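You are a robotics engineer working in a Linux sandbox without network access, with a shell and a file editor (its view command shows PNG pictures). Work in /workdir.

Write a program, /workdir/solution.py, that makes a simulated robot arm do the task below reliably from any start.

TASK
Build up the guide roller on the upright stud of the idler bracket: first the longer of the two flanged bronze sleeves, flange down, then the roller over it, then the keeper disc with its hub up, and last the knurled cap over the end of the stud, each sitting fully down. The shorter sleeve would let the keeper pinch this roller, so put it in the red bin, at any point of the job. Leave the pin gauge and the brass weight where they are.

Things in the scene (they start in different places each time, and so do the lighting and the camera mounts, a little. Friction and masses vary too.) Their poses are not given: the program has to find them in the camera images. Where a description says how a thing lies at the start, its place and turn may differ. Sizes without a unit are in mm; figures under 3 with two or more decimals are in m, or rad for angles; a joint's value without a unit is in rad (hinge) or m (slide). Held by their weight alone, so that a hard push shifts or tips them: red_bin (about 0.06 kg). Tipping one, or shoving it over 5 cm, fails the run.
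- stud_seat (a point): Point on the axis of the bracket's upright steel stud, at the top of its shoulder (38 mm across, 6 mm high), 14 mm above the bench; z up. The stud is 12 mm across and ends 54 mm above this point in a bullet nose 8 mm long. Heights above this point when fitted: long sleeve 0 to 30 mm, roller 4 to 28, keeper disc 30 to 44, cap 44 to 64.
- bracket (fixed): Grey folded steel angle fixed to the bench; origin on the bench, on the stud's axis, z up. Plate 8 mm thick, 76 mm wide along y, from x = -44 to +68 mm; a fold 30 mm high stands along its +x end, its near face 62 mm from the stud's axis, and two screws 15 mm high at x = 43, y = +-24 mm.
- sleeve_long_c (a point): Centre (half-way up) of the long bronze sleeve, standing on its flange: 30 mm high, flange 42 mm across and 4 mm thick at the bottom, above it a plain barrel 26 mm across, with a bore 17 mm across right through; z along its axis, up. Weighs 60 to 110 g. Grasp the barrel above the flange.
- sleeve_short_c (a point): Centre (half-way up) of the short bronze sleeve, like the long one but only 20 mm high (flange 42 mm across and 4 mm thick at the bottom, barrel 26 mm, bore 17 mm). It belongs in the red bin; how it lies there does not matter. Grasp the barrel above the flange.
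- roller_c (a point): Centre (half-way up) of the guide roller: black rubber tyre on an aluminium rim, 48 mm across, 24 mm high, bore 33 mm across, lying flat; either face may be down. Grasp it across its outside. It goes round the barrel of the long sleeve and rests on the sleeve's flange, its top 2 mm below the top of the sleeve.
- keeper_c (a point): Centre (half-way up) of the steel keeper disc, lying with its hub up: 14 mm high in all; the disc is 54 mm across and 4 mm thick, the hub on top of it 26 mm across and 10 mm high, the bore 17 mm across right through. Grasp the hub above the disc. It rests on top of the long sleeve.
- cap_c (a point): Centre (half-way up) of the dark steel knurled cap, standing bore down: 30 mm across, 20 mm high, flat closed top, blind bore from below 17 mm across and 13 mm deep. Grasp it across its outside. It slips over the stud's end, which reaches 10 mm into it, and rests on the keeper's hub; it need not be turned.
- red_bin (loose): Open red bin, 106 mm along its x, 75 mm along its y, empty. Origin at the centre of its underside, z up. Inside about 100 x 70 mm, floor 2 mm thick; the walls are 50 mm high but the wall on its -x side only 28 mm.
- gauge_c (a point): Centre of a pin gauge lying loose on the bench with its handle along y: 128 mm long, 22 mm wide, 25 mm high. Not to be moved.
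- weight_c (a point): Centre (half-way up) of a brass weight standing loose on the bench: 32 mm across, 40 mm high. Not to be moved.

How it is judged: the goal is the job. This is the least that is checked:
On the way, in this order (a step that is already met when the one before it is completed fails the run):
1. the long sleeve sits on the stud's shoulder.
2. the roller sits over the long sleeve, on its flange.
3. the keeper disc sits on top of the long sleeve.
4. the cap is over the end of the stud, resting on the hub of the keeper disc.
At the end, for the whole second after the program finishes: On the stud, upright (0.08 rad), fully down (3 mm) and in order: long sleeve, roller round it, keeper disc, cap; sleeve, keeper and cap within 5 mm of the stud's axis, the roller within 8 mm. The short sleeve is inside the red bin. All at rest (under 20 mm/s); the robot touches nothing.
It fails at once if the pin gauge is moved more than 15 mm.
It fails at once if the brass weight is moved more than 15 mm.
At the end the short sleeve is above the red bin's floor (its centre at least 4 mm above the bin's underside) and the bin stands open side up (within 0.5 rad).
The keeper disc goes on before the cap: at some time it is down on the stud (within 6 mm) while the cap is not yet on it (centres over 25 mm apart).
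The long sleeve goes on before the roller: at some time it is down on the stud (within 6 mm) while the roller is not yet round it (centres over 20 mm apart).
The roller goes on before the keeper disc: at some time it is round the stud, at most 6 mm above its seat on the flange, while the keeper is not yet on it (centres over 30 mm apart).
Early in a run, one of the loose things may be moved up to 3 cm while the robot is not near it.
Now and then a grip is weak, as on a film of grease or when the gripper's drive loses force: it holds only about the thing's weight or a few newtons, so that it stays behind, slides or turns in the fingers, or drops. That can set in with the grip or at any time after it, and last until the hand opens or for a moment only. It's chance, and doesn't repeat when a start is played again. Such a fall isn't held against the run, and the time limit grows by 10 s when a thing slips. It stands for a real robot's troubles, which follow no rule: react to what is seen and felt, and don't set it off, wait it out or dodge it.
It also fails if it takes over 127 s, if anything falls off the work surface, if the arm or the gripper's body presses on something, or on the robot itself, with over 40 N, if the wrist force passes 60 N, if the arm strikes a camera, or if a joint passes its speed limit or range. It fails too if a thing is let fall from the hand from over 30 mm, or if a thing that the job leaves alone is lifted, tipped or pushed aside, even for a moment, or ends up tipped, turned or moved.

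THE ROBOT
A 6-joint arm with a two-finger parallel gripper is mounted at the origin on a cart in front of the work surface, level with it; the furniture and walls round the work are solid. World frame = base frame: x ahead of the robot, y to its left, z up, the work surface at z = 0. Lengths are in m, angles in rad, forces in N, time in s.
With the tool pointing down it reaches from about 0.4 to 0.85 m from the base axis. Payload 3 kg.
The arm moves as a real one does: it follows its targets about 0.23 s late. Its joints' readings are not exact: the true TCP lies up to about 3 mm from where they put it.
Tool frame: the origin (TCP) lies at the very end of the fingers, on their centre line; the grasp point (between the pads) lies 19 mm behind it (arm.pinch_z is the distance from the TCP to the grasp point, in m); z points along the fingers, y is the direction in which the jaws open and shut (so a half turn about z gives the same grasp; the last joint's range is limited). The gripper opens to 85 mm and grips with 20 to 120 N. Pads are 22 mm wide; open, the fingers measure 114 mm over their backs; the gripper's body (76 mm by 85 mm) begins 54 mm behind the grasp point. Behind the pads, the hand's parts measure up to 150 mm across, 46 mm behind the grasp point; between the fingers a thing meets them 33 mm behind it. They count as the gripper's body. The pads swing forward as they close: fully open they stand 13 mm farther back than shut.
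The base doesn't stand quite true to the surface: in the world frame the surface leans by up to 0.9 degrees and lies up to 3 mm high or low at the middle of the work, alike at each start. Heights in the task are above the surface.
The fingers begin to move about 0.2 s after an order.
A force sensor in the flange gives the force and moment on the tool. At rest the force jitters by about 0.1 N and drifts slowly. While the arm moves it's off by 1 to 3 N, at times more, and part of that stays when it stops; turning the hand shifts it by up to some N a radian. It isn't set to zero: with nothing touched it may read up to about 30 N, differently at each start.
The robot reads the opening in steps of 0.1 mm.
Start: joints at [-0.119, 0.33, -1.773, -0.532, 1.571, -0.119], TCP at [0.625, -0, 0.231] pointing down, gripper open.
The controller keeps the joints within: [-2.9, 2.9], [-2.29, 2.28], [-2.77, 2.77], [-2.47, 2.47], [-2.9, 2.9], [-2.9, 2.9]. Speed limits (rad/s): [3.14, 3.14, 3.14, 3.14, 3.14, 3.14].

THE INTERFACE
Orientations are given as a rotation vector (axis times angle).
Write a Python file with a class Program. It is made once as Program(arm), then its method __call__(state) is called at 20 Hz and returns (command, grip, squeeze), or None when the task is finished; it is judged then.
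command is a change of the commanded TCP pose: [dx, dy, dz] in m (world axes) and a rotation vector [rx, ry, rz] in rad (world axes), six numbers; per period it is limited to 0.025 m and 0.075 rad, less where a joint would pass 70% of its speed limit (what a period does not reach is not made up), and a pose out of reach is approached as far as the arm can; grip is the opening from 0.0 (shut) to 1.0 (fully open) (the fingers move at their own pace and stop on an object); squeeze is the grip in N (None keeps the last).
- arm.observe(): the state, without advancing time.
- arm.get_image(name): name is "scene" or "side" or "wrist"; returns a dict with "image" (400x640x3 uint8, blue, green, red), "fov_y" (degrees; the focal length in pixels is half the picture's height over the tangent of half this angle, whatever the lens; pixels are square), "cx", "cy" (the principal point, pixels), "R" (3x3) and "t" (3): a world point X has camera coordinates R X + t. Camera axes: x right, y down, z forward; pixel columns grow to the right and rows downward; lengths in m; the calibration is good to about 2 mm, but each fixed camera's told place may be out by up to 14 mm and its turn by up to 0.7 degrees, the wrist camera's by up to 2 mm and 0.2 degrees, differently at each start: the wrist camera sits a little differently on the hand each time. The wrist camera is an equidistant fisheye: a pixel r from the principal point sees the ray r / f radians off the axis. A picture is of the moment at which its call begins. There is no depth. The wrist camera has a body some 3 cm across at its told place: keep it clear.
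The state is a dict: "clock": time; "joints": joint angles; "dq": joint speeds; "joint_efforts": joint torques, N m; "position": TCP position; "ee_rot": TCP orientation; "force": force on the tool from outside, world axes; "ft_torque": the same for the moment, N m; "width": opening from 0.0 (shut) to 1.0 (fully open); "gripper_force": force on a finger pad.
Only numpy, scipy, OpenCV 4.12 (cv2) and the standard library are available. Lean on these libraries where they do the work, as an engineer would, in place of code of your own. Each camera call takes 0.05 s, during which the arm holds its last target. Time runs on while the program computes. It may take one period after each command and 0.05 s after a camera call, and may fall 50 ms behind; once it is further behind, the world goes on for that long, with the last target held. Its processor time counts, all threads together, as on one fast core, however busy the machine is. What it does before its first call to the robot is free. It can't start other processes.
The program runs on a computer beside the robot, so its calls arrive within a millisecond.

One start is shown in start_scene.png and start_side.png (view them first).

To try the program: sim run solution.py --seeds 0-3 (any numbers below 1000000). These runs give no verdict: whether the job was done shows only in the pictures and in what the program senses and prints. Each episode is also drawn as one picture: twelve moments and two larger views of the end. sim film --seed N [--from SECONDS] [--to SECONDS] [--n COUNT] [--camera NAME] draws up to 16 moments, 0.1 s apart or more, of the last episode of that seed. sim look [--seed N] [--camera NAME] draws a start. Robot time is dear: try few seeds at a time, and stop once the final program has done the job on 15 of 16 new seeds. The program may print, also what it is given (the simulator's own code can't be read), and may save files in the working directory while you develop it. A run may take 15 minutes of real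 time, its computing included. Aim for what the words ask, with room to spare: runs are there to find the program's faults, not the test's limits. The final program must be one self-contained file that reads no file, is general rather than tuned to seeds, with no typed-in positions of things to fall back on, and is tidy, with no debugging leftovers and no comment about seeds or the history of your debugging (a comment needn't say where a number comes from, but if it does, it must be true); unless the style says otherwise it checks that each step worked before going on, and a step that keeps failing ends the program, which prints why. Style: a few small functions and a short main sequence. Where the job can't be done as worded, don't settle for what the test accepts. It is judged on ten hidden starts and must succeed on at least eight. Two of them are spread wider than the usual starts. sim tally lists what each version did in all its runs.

View /workdir/start_scene.png

View /workdir/start_side.png

```bash
cd /workdir; ls -la; sim --help; sim run --help; sim look --help; sim film --help; nproc; python3 -c "import cv2,scipy,numpy;print(cv2.__version__,scipy.__version__,numpy.__version__)"
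```

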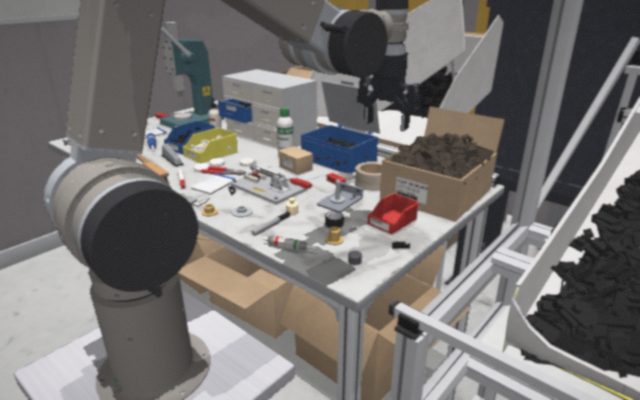

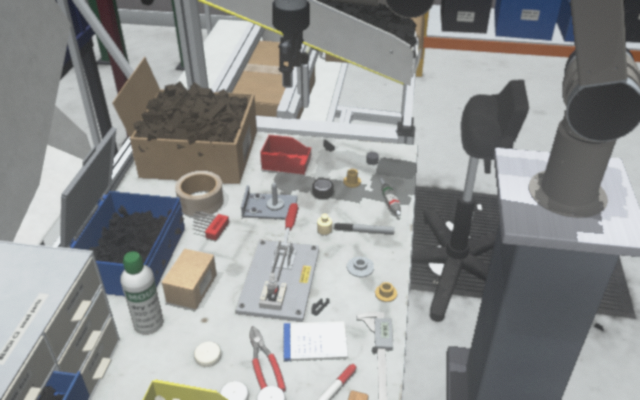

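```text
total 712
drwxr-xr-x  3 agent agent   4096 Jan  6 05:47 .
drwxr-xr-x 23 root  root    4096 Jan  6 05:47 ..
drwxr-xr-x  2 agent agent   4096 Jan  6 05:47 pics
-rw-r--r--  1 agent agent 376468 Jan  1  1970 start_scene.png
-rw-r--r--  1 agent agent 339922 Jan  1  1970 start_side.png
usage: sim [-h] {run,look,film,tally} ...

positional arguments:
  {run,look,film,tally}

options:
  -h, --help            show this help message and exit
usage: sim run [-h] [--seeds SEEDS] [--film] program

positional arguments:
  program

options:
  -h, --help     show this help message and exit
  --seeds SEEDS
  --film
usage: sim look [-h] [--seed SEED] [--camera CAMERA]

options:
  -h, --help       show this help message and exit
  --seed SEED
  --camera CAMERA
usage: sim film [-h] [--seed SEED] [--from START] [--to STOP] [--n N]
                [--camera CAMERA]

options:
  -h, --help       show this help message and exit
  --seed SEED
  --from START
  --to STOP
  --n N
  --camera CAMERA
4
4.12.0 1.16.1 2.3.5
```

```bash
cd /workdir; for s in 0 1 2 3; do for c in wrist side scene; do sim look --seed $s --camera $c; done; done; ls pics
```

```text
picture: /workdir/pics/look_1.png
picture: /workdir/pics/look_2.png
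picture: /workdir/pics/look_3.png
picture: /workdir/pics/look_4.png
picture: /workdir/pics/look_5.png
picture: /workdir/pics/look_6.png
picture: /workdir/pics/look_7.png
picture: /workdir/pics/look_8.png
picture: /workdir/pics/look_9.png
picture: /workdir/pics/look_10.png
picture: /workdir/pics/look_11.png
picture: /workdir/pics/look_12.png
look_1.png
look_10.png
look_11.png
look_12.png
look_2.png
look_3.png
look_4.png
look_5.png
look_6.png
look_7.png
look_8.png
look_9.png
```

```bash
cd /workdir; python3 -c "
import cv2,numpy as np
im=[cv2.imread(f'pics/look_{i}.png') for i in range(1,13)]
print(im[0].shape)
cv2.imwrite('m.png',np.vstack([np.hstack(im[3*i:3*i+3]) for i in range(4)]))"
```

View /workdir/m.png

```text
(400, 640, 3)
```

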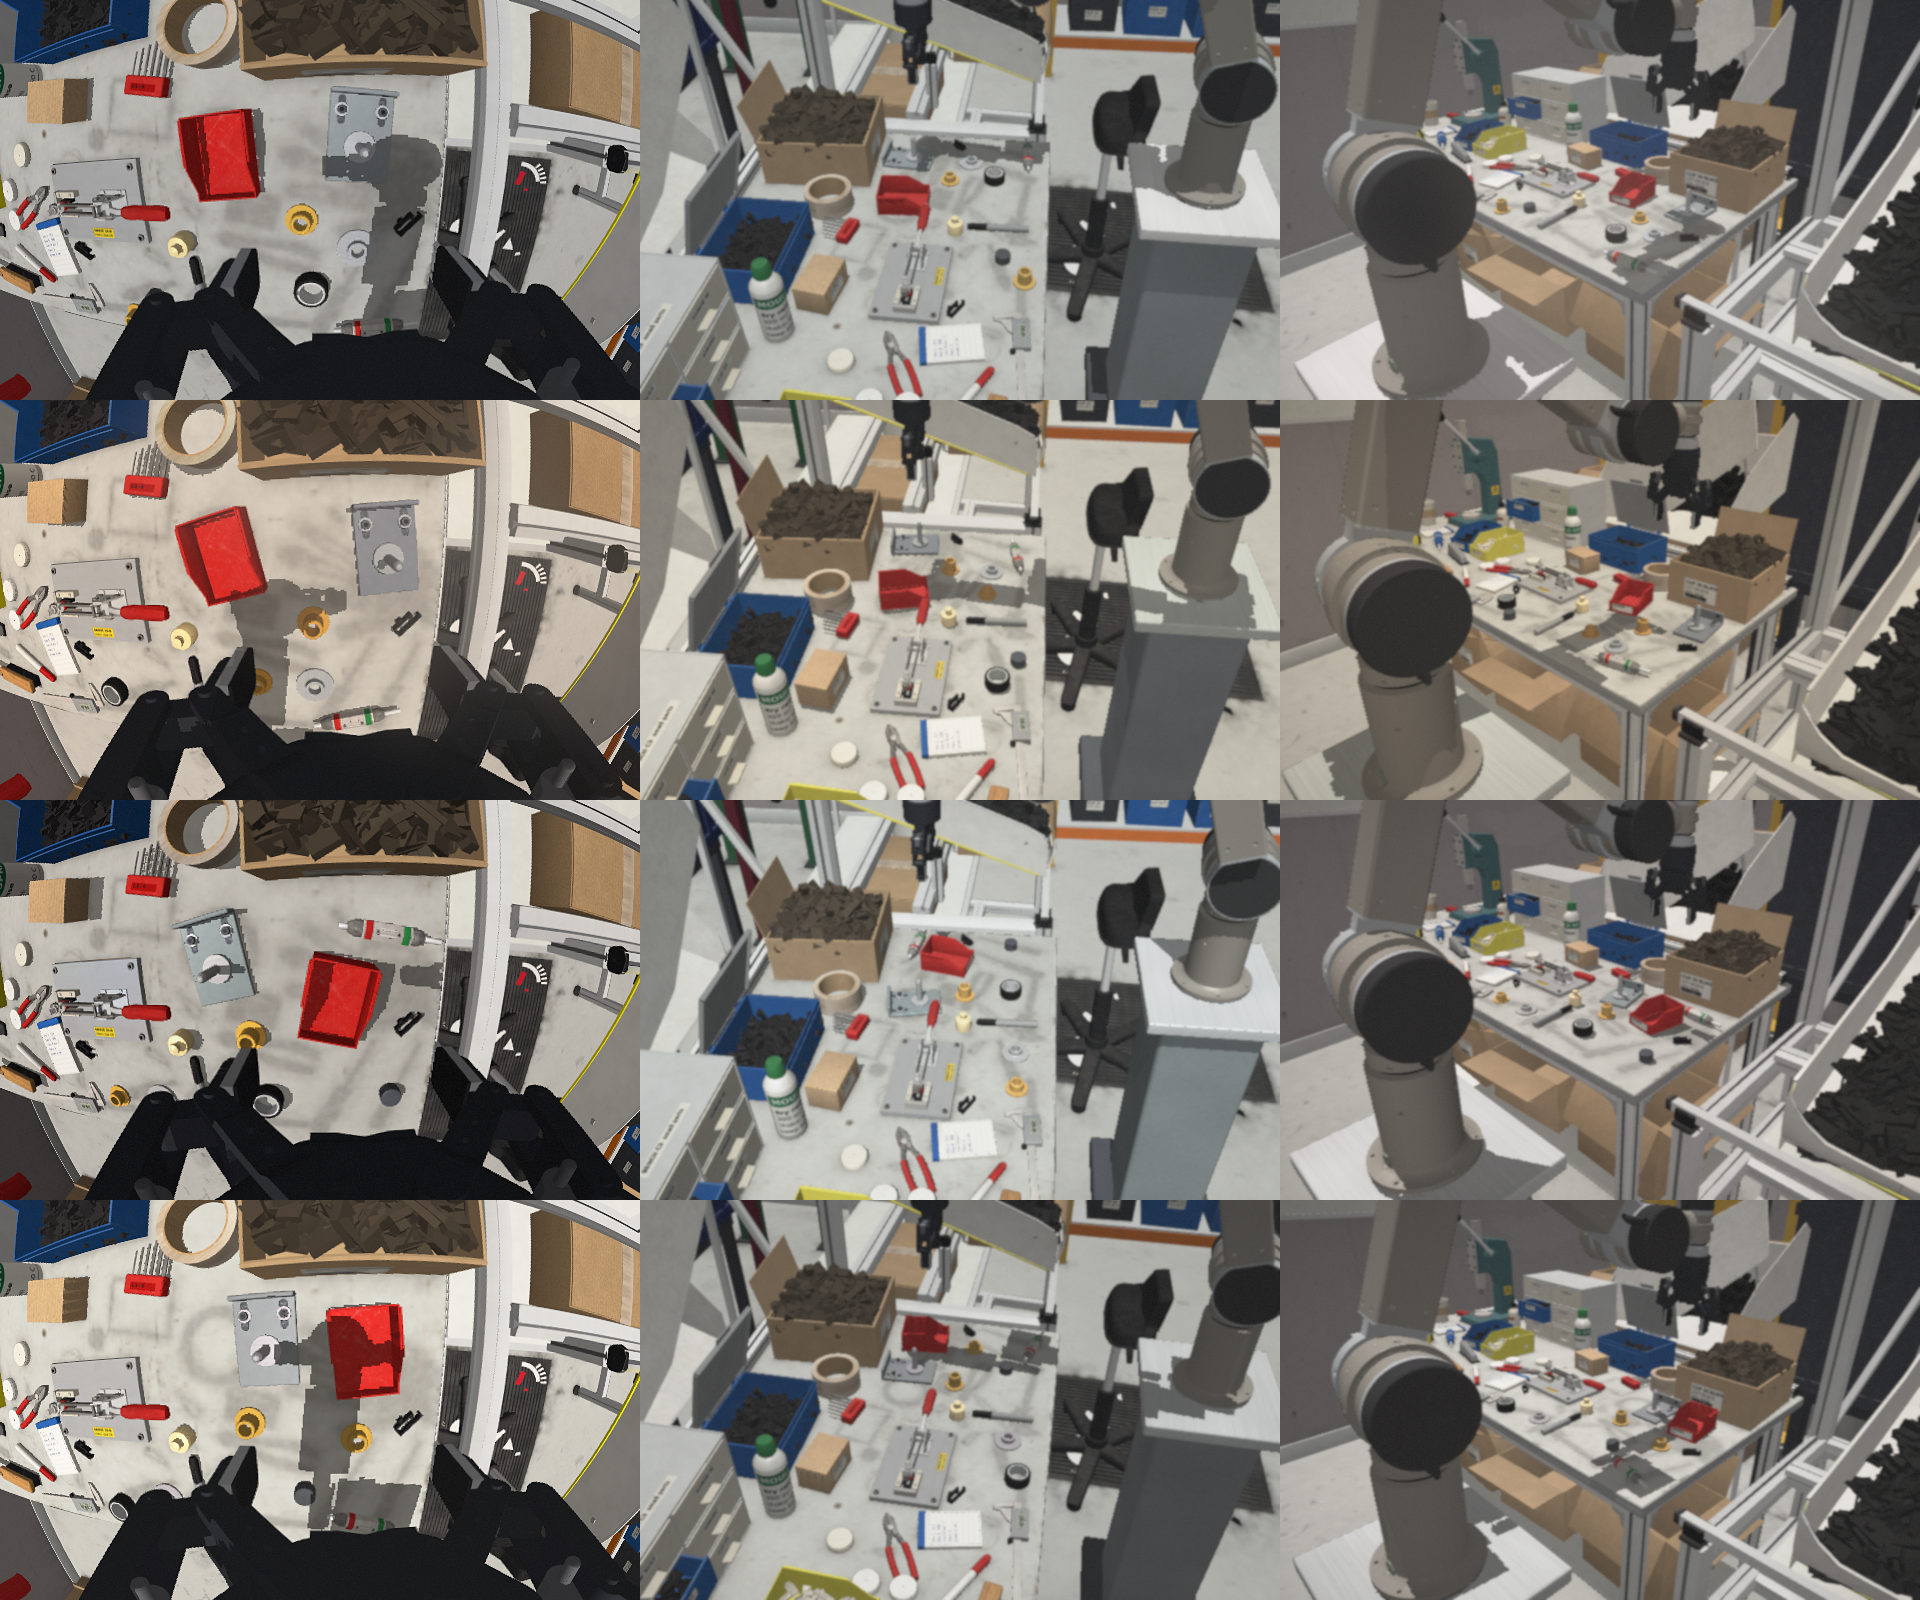

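```bash
cd /workdir; mkdir -p d; cat > probe.py <<'E'
import numpy as np, pickle, time
from scipy.spatial.transform import Rotation as Ro
class Program:
    def __init__(s,arm):
        s.arm=arm; np.set_printoptions(precision=4,suppress=True)
        st=arm.observe(); print(st, arm.pinch_z, [a for a in dir(arm) if a[0]!='_'])
        R=Ro.from_rotvec(st['ee_rot']).as_matrix(); print(R)
        out={}
        for n in ('wrist','side','scene'):
            c=arm.get_image(n); out[n]=c
            print(n,{k:v for k,v in c.items() if k!='image'}, -np.array(c['R']).T@c['t'])
        c=out['wrist']; print('cam in tool',R.T@(-np.array(c['R']).T@c['t']-st['position']), R.T@np.array(c['R']).T)
        pickle.dump(out,open('d/p0.pkl','wb'))
    def __call__(s,st): return None
E
sim run probe.py --seeds 0; for s in $(seq 4 19); do sim look --seed $s --camera side; done >/dev/null; python3 -c "
import cv2,numpy as np
im=[cv2.imread(f'pics/look_{i}.png')[100:370,170:450] for i in range(13,29)]
cv2.imwrite('m.png',cv2.resize(np.vstack([np.hstack(im[4*i:4*i+4]) for i in range(4)]),None,fx=1.6,fy=1.6,interpolation=cv2.INTER_CUBIC))"; ls pics
```

View /workdir/m.png

```text
seed 0: ran (1.45 s)
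  peaks (forces smoothed over 0.04 s; joint_speed as a share of its limit): {'wrist_N': 0.02, 'joint_speed': 0.0}
  printed:
    {'clock': 0.0, 'joints': array([-0.1191,  0.3304, -1.7733, -0.5317,  1.5708, -0.119 ]), 'dq': array([ 0.0013, -0.0007, -0.0027, -0.0013, -0.002 , -0.0001]), 'joint_efforts': array([  0.2394, -49.7184,  22.834 ,  -5.6419,   0.0034,   0.0053]), 'position': array([ 0.6248, -0.0001,  0.2307]), 'ee_rot': array([-3.1414,  0.0002,  0.0018]), 'force': array([  4.3104,   7.6537, -12.7796]), 'ft_torque': array([ 0.1412, -0.1128, -0.0185]), 'gripper_force': 0.0, 'width': 0.9998126463700234} 0.0187 ['PlanningError', 'get_image', 'observe', 'pinch_z']
    [[ 1.     -0.0001 -0.0012]
     [-0.0001 -1.      0.0001]
     [-0.0012 -0.0001 -1.    ]]
    wrist {'fov_y': 65.70646984690485, 'cx': 321.7484327793694, 'cy': 196.7051964175833, 'R': array([[ 0.    , -1.    ,  0.0005],
           [-0.9615,  0.0001,  0.2748],
           [-0.2748, -0.0005, -0.9615]]), 't': array([0.0106, 0.5659, 0.5503])} [0.6953 0.0108 0.3736]
    side {'fov_y': 35.012320634538284, 'cx': 322.5982837003845, 'cy': 185.60186094844016, 'R': array([[-0.9921, -0.1245, -0.0166],
           [-0.0632,  0.6094, -0.7903],
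           [ 0.1085, -0.783 , -0.6124]]), 't': array([ 0.5286, -0.0183,  1.3964])} [0.3717 1.1704 0.8495]
    scene {'fov_y': 45.905093624544826, 'cx': 318.1704727117541, 'cy': 200.46189327434598, 'R': array([[ 0.6757, -0.7368, -0.0242],
           [-0.3278, -0.2709, -0.9051],
           [ 0.6603,  0.6194, -0.4246]]), 't': array([-0.2552,  0.2446,  0.7334])} [-0.2317 -0.5761  0.5266]
    cam in tool [ 0.0704 -0.0109 -0.1429] [[ 0.0002 -0.9618 -0.2737]
     [ 1.     -0.      0.0007]
     [-0.0006 -0.2737  0.9618]]
1 run
look_1.png
look_10.png
look_11.png
look_12.png
look_13.png
look_14.png
look_15.png
look_16.png
look_17.png
look_18.png
look_19.png
look_2.png
look_20.png
look_21.png
look_22.png
look_23.png
look_24.png
look_25.png
look_26.png
look_27.png
look_28.png
look_3.png
look_4.png
look_5.png
look_6.png
look_7.png
look_8.png
look_9.png
```

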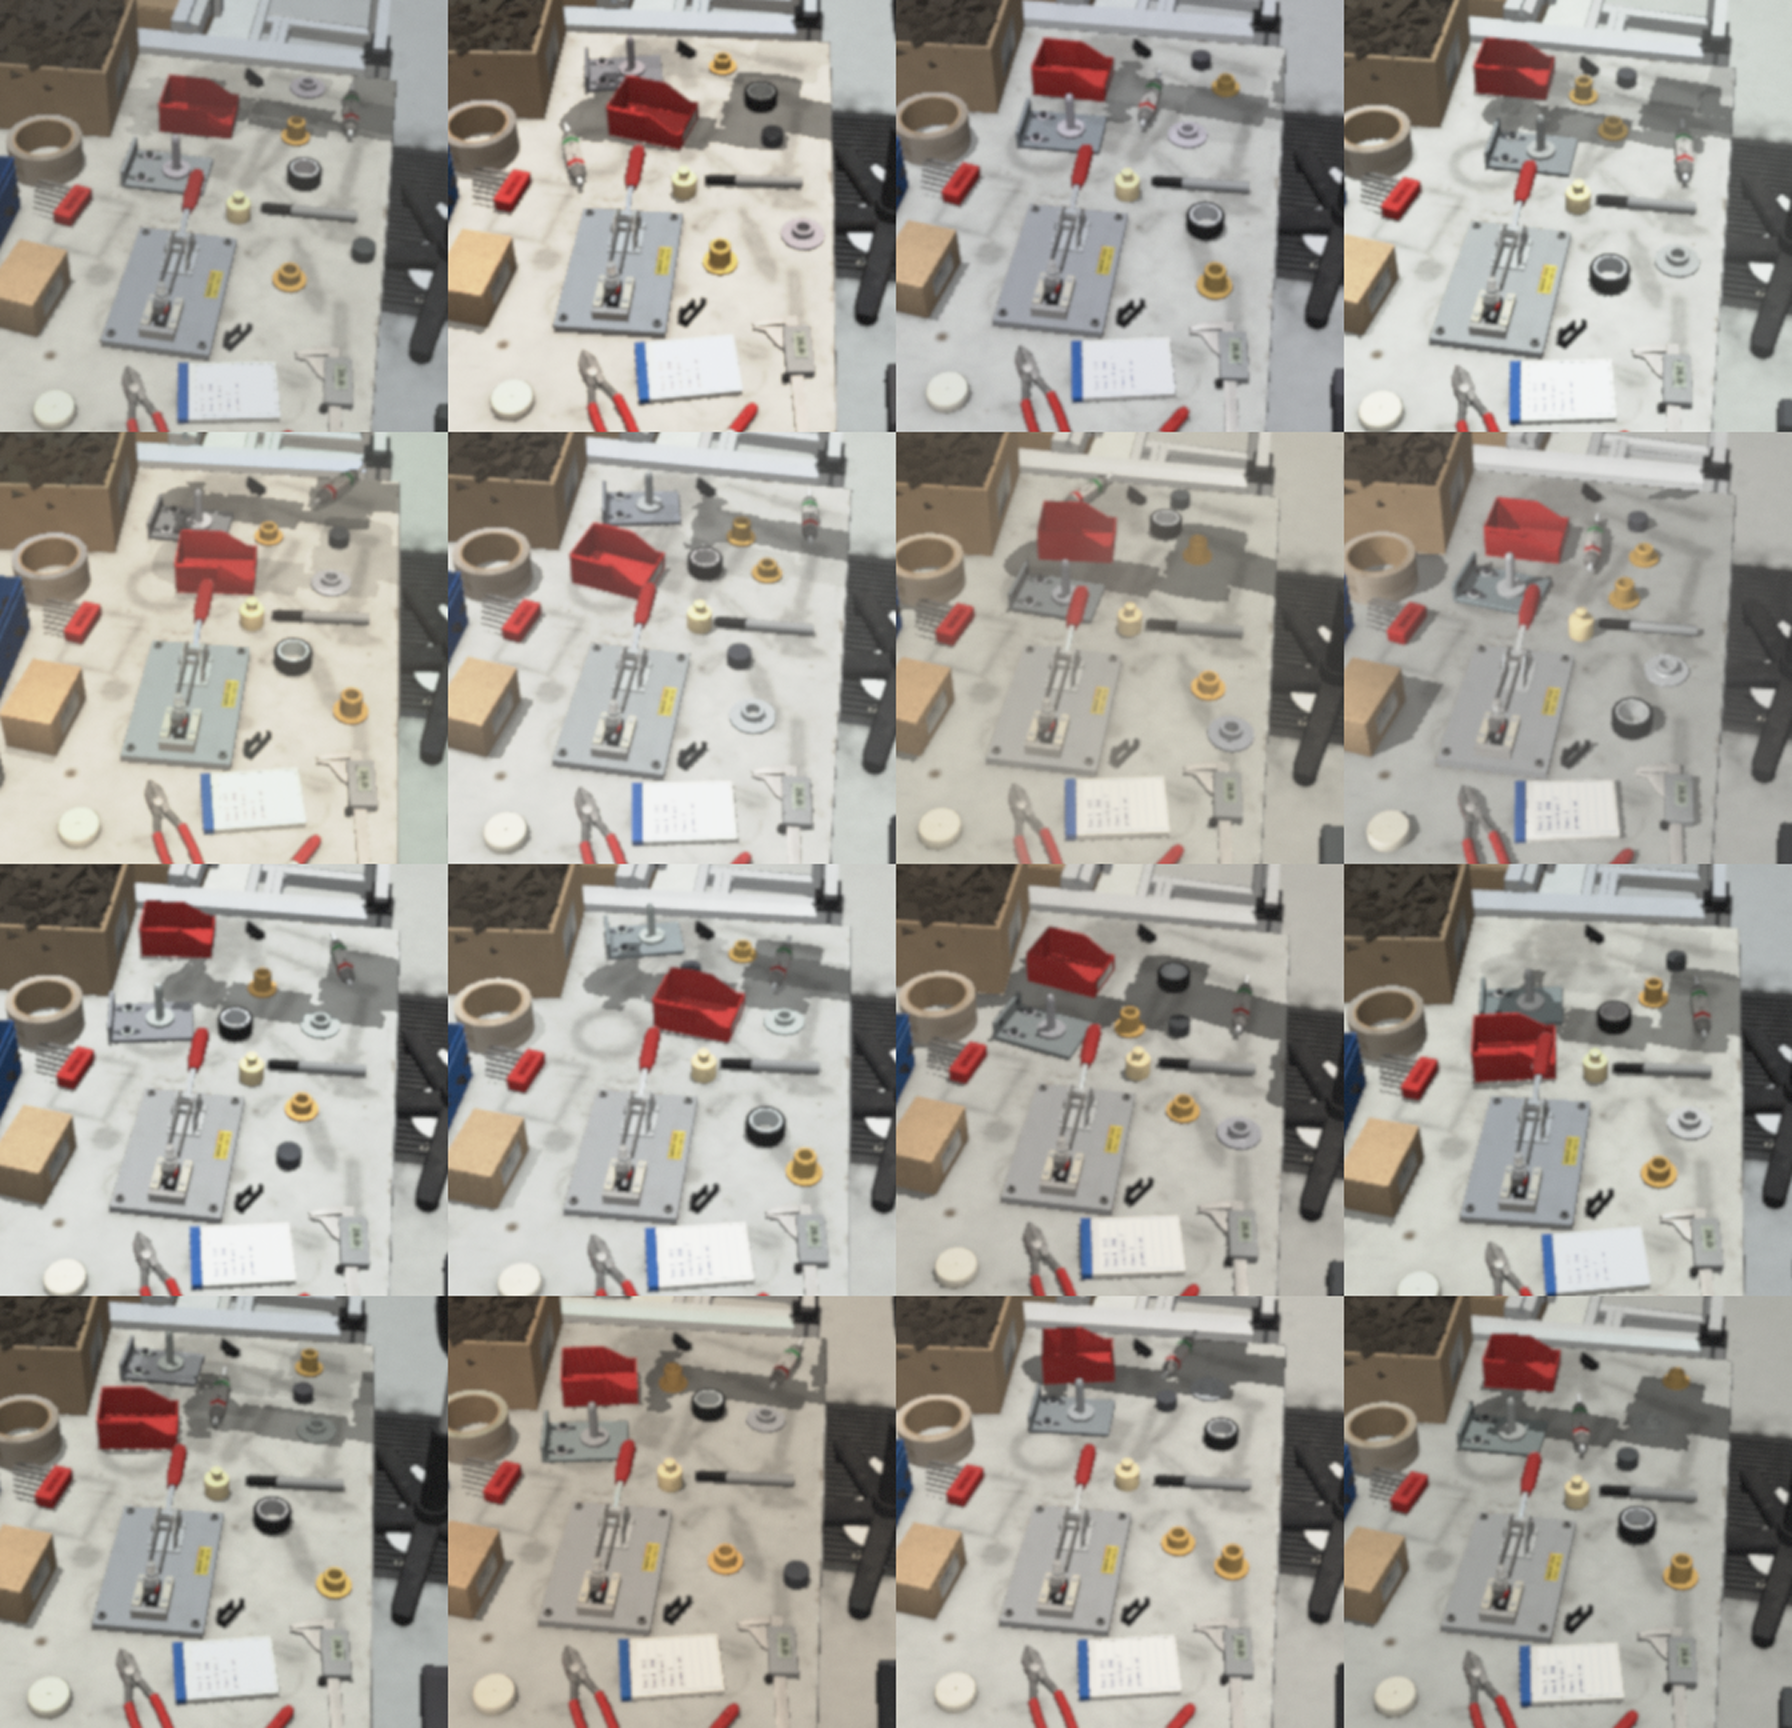

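```bash
cd /workdir; cat > probe.py <<'E'
import numpy as np, pickle, time, glob
from scipy.spatial.transform import Rotation as Ro
class Program:
    def __init__(s,arm):
        s.arm=arm; np.set_printoptions(precision=4,suppress=True)
        s.st=arm.observe(); s.p=np.array(s.st['position']); s.g=s.main(); s.out=[]; s.log=[]
    def move(s,p,v=0.35):
        p=np.array(p); a=s.p.copy(); T=max(0.3,1.5*np.linalg.norm(p-a)/v); n=int(np.ceil(T/0.05))
        for i in range(1,n+1):
            u=i/n; q=a+(p-a)*u*u*(3-2*u); d=q-s.p; s.p=q
            yield (np.r_[d,0,0,0],1.0,None)
        for i in range(10): yield (np.zeros(6),1.0,None)
    def snap(s):
        st=s.arm.observe(); c=s.arm.get_image('wrist'); c['st']=st; s.out.append(c)
    def main(s):
        s.snap()
        for p in [(0.47,-0.04,0.2),(0.47,0.22,0.2),(0.6,0.05,0.2)]:
            yield from s.move(p); s.snap()
        k=len(glob.glob('d/s*.pkl'))
        pickle.dump((s.out,s.log),open(f'd/s{k:02d}.pkl','wb'))
    def __call__(s,st):
        s.st=st; s.log.append((st,s.p.copy())); return next(s.g,None)
E
for s in 5 10 11 13 15 16 17 19; do sim run probe.py --seeds $s|head -2; done; python3 -c "
import cv2,numpy as np,pickle
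np.set_printoptions(precision=4,suppress=True,linewidth=200)
D=[pickle.load(open(f'd/s{k:02d}.pkl','rb')) for k in range(8)]
cv2.imwrite('m.png',np.vstack([np.hstack([c['image'] for c in d[0][1:]]) for d in D[:4]]))
for st,p in D[0][1][:60]: print(round(st['clock'],2),p,(st['position']-p)*1e3,st['force'])
from scipy.spatial.transform import Rotation as Ro
for d in D[:3]:
 for c in d[0]:
  R=Ro.from_rotvec(c['st']['ee_rot']).as_matrix();print(R.T@(-c['R'].T@c['t']-c['st']['position']),Ro.from_matrix(R.T@c['R'].T).as_rotvec(),c['fov_y'],c['cx'],c['cy'])
"
```

View /workdir/m.png

```text
seed 5: ran (5.8 s)
  peaks (forces smoothed over 0.04 s; joint_speed as a share of its limit): {'wrist_N': 1.05, 'joint_speed': 0.32}
seed 10: ran (5.8 s)
  peaks (forces smoothed over 0.04 s; joint_speed as a share of its limit): {'wrist_N': 1.05, 'joint_speed': 0.32}
seed 11: ran (5.8 s)
  peaks (forces smoothed over 0.04 s; joint_speed as a share of its limit): {'wrist_N': 1.05, 'joint_speed': 0.32}
seed 13: ran (5.8 s)
  peaks (forces smoothed over 0.04 s; joint_speed as a share of its limit): {'wrist_N': 1.05, 'joint_speed': 0.32}
seed 15: ran (5.8 s)
  peaks (forces smoothed over 0.04 s; joint_speed as a share of its limit): {'wrist_N': 1.05, 'joint_speed': 0.32}
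seed 16: ran (5.8 s)
  peaks (forces smoothed over 0.04 s; joint_speed as a share of its limit): {'wrist_N': 1.05, 'joint_speed': 0.32}
seed 17: ran (5.8 s)
  peaks (forces smoothed over 0.04 s; joint_speed as a share of its limit): {'wrist_N': 1.05, 'joint_speed': 0.32}
seed 19: ran (5.8 s)
  peaks (forces smoothed over 0.04 s; joint_speed as a share of its limit): {'wrist_N': 1.05, 'joint_speed': 0.32}
0.0 [ 0.6248 -0.0001  0.2307] [0. 0. 0.] [ 1.4889 -8.9067 -1.8364]
0.1 [ 0.6225 -0.0006  0.2303] [2.2492 0.5806 0.438 ] [ 1.5517 -8.837  -1.937 ]
0.15 [ 0.6162 -0.0023  0.229 ] [8.572  2.2007 1.698 ] [ 1.2971 -9.1088 -1.7337]
0.2 [ 0.6065 -0.0048  0.2271] [18.1396  4.7107  3.6552] [ 2.5554 -9.2636 -1.031 ]
0.25 [ 0.5941 -0.008   0.2246] [28.2361  8.1921  5.3788] [  2.5254 -10.9748  -2.1823]
0.3 [ 0.5796 -0.0117  0.2218] [38.496  11.8647  7.3031] [ 3.1324 -8.6994 -1.8173]
0.35 [ 0.5639 -0.0158  0.2186] [48.0373 14.6055  9.2801] [ 3.0574 -8.2523 -1.483 ]
0.4 [ 0.5474 -0.02    0.2154] [55.9924 16.6409 10.942 ] [ 3.1953 -8.9344 -1.2643]
0.45 [ 0.5309 -0.0243  0.2121] [61.8886 18.008  12.2247] [ 2.4636 -8.8892 -1.3663]
0.5 [ 0.5151 -0.0284  0.209 ] [65.3998 18.674  13.0791] [ 2.6803 -8.3359 -2.8509]
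0.55 [ 0.5007 -0.0321  0.2061] [66.2753 18.6381 13.4292] [ 2.1182 -8.8589 -1.5141]
0.6 [ 0.4883 -0.0353  0.2036] [64.3614 17.8984 13.2255] [ 2.2246 -8.9352 -2.0804]
0.65 [ 0.4786 -0.0378  0.2017] [59.5608 16.4569 12.4265] [ 2.4907 -8.8526 -1.1478]
0.7 [ 0.4723 -0.0394  0.2004] [51.8087 14.3489 10.9964] [ 2.129  -9.556  -1.3676]
0.75 [ 0.47 -0.04  0.2 ] [41.0784 11.5784  8.9018] [ 1.6288 -8.8804 -1.8966]
0.8 [ 0.47 -0.04  0.2 ] [29.8525  8.7714  6.6707] [ 1.5149 -8.365  -2.4902]
0.85 [ 0.47 -0.04  0.2 ] [20.9093  6.6113  4.8153] [ 1.888  -9.9707 -2.2839]
0.9 [ 0.47 -0.04  0.2 ] [14.3584  5.099   3.4285] [ 1.713  -9.8956 -2.4679]
0.95 [ 0.47 -0.04  0.2 ] [9.7761 4.0361 2.4384] [ 2.0726 -9.1217 -1.333 ]
1.0 [ 0.47 -0.04  0.2 ] [6.654  3.1536 1.7937] [ 1.7306 -8.9019 -0.6014]
1.05 [ 0.47 -0.04  0.2 ] [4.5359 2.4184 1.3753] [ 1.2257 -9.9073 -1.9204]
1.1 [ 0.47 -0.04  0.2 ] [3.0942 1.8262 1.0723] [ 1.963  -9.9651 -0.9176]
1.15 [ 0.47 -0.04  0.2 ] [2.1237 1.3776 0.864 ] [ 2.1706 -9.9368 -1.223 ]
1.2 [ 0.47 -0.04  0.2 ] [1.4978 1.0078 0.7623] [ 2.2785 -9.2089 -2.0096]
1.25 [ 0.47 -0.04  0.2 ] [1.0691 0.7414 0.6671] [ 1.8988 -9.4826 -1.7574]
1.35 [ 0.47   -0.0386  0.2   ] [ 0.6042 -1.048   0.5943] [ 1.8546 -9.347  -2.3208]
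1.4 [ 0.47   -0.0344  0.2   ] [ 0.4823 -5.2058  0.578 ] [ 2.1418 -9.4964 -2.0108]
1.45 [ 0.47   -0.0279  0.2   ] [  0.369  -11.7421   0.563 ] [ 2.225  -9.5284 -2.2887]
1.5 [ 0.47   -0.0191  0.2   ] [  0.2128 -20.4435   0.5622] [  1.621  -10.0631  -1.8698]
1.55 [ 0.47   -0.0085  0.2   ] [  0.1115 -29.7564   0.5452] [  2.0094 -10.3456  -1.4049]
1.6 [0.47   0.0038 0.2   ] [  0.1483 -38.0137   0.5426] [  2.4444 -10.3055  -2.0022]
1.65 [0.47   0.0176 0.2   ] [  0.2714 -45.4182   0.5459] [  1.8334 -10.2349  -2.5133]
1.7 [0.47   0.0325 0.2   ] [  0.4557 -52.0912   0.5575] [ 0.908  -9.671  -2.3392]
1.75 [0.47   0.0483 0.2   ] [  0.6711 -58.1451   0.5651] [  1.212  -11.149   -0.3401]
1.8 [0.47   0.0647 0.2   ] [  0.7757 -63.349    0.5718] [  2.3256 -10.4689  -2.4561]
1.85 [0.47   0.0815 0.2   ] [  0.569  -67.5788   0.5711] [  2.8943 -10.4034  -2.3602]
1.9 [0.47   0.0985 0.2   ] [ -0.0495 -70.7709   0.561 ] [  2.0749 -10.2872  -1.4245]
1.95 [0.47   0.1153 0.2   ] [ -1.0982 -72.9088   0.2552] [  0.6233 -10.2345  -1.9854]
2.0 [0.47   0.1317 0.2   ] [ -1.4208 -74.0804   0.1154] [ 1.6231 -9.7275 -1.1897]
2.05 [0.47   0.1475 0.2   ] [ -1.2347 -74.1993   0.2978] [ 3.3352 -9.9613 -1.3184]
2.1 [0.47   0.1624 0.2   ] [ -0.9832 -73.1945   0.4845] [  2.0425 -10.4673  -1.1677]
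2.15 [0.47   0.1762 0.2   ] [ -0.7217 -71.0468   0.6894] [ 1.6609 -9.6055 -0.9093]
2.2 [0.47   0.1885 0.2   ] [ -0.4734 -67.7205   0.9212] [ 1.4177 -8.6115 -2.4903]
2.25 [0.47   0.1991 0.2   ] [ -0.2407 -63.2306   1.1799] [ 0.8014 -9.7812 -1.5092]
2.3 [0.47   0.2079 0.2   ] [ -0.0185 -57.5568   1.4699] [ 1.6421 -9.9724 -1.3087]
2.35 [0.47   0.2144 0.2   ] [  0.1844 -50.6876   1.796 ] [ 0.452  -8.8291 -1.5736]
2.4 [0.47   0.2186 0.2   ] [  0.3514 -42.6447   2.1174] [  1.3266 -10.2697  -1.3691]
2.45 [0.47 0.22 0.2 ] [  0.477  -33.4162   2.431 ] [ 1.7819 -9.5247 -1.0005]
2.5 [0.47 0.22 0.2 ] [  0.515  -24.4848   2.6907] [ 1.8784 -8.7406 -0.6645]
2.55 [0.47 0.22 0.2 ] [  0.5785 -17.2843   2.8755] [ 1.1128 -8.4672 -1.5948]
2.6 [0.47 0.22 0.2 ] [  0.419  -12.0462   2.5011] [ 2.5278 -9.4355 -1.3861]
2.65 [0.47 0.22 0.2 ] [ 0.3132 -8.2676  2.0993] [ 2.0987 -9.8682 -1.4099]
2.7 [0.47 0.22 0.2 ] [ 0.2795 -5.6145  1.7613] [ 1.689  -9.1612 -1.6426]
2.75 [0.47 0.22 0.2 ] [ 0.259  -3.7861  1.4918] [ 1.4295 -9.3633 -2.004 ]
2.8 [0.47 0.22 0.2 ] [ 0.2321 -2.5429  1.2526] [ 1.7307 -9.6615 -1.5095]
2.85 [0.47 0.22 0.2 ] [ 0.2173 -1.7014  1.0665] [ 1.8403 -9.1855 -1.5459]
2.9 [0.47 0.22 0.2 ] [ 0.2194 -1.1334  0.9319] [ 2.0461 -9.4627 -1.8123]
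2.95 [0.47 0.22 0.2 ] [ 0.211  -0.7506  0.8247] [ 2.3913 -9.2452 -1.7576]
3.05 [0.471  0.2186 0.2   ] [-0.8189  1.0458  0.7023] [ 2.0973 -9.6969 -1.9459]
3.1 [0.474  0.2147 0.2   ] [-3.749   4.9996  0.6673] [ 2.1125 -9.3594 -1.9451]
[ 0.0704 -0.0109 -0.1429] [-0.2182 -0.2171  1.5598] 65.70646984690485 321.7484327793694 196.7051964175833
[ 0.0704 -0.0109 -0.1429] [-0.2181 -0.2171  1.5597] 65.70646984690485 321.7484327793694 196.7051964175833
[ 0.0704 -0.0109 -0.1429] [-0.2181 -0.2171  1.5597] 65.70646984690485 321.7484327793694 196.7051964175833
[ 0.0704 -0.0109 -0.1429] [-0.2182 -0.2171  1.5597] 65.70646984690485 321.7484327793694 196.7051964175833
[ 0.0704 -0.0109 -0.1429] [-0.2181 -0.2171  1.5597] 65.70646984690485 321.7484327793694 196.7051964175833
[ 0.0704 -0.0109 -0.1429] [-0.2181 -0.2171  1.5597] 65.70646984690485 321.7484327793694 196.7051964175833
[ 0.0704 -0.0109 -0.1429] [-0.2182 -0.2171  1.5597] 65.70646984690485 321.7484327793694 196.7051964175833
[ 0.0704 -0.0109 -0.1429] [-0.2181 -0.2171  1.5597] 65.70646984690485 321.7484327793694 196.7051964175833
[ 0.0704 -0.0109 -0.1429] [-0.2182 -0.2171  1.5597] 65.70646984690485 321.7484327793694 196.7051964175833
[ 0.0704 -0.0109 -0.1429] [-0.2182 -0.2171  1.5597] 65.70646984690485 321.7484327793694 196.7051964175833
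[ 0.0704 -0.0109 -0.1429] [-0.2181 -0.2171  1.5597] 65.70646984690485 321.7484327793694 196.7051964175833
[ 0.0704 -0.0109 -0.1429] [-0.2182 -0.2171  1.5597] 65.70646984690485 321.7484327793694 196.7051964175833
```

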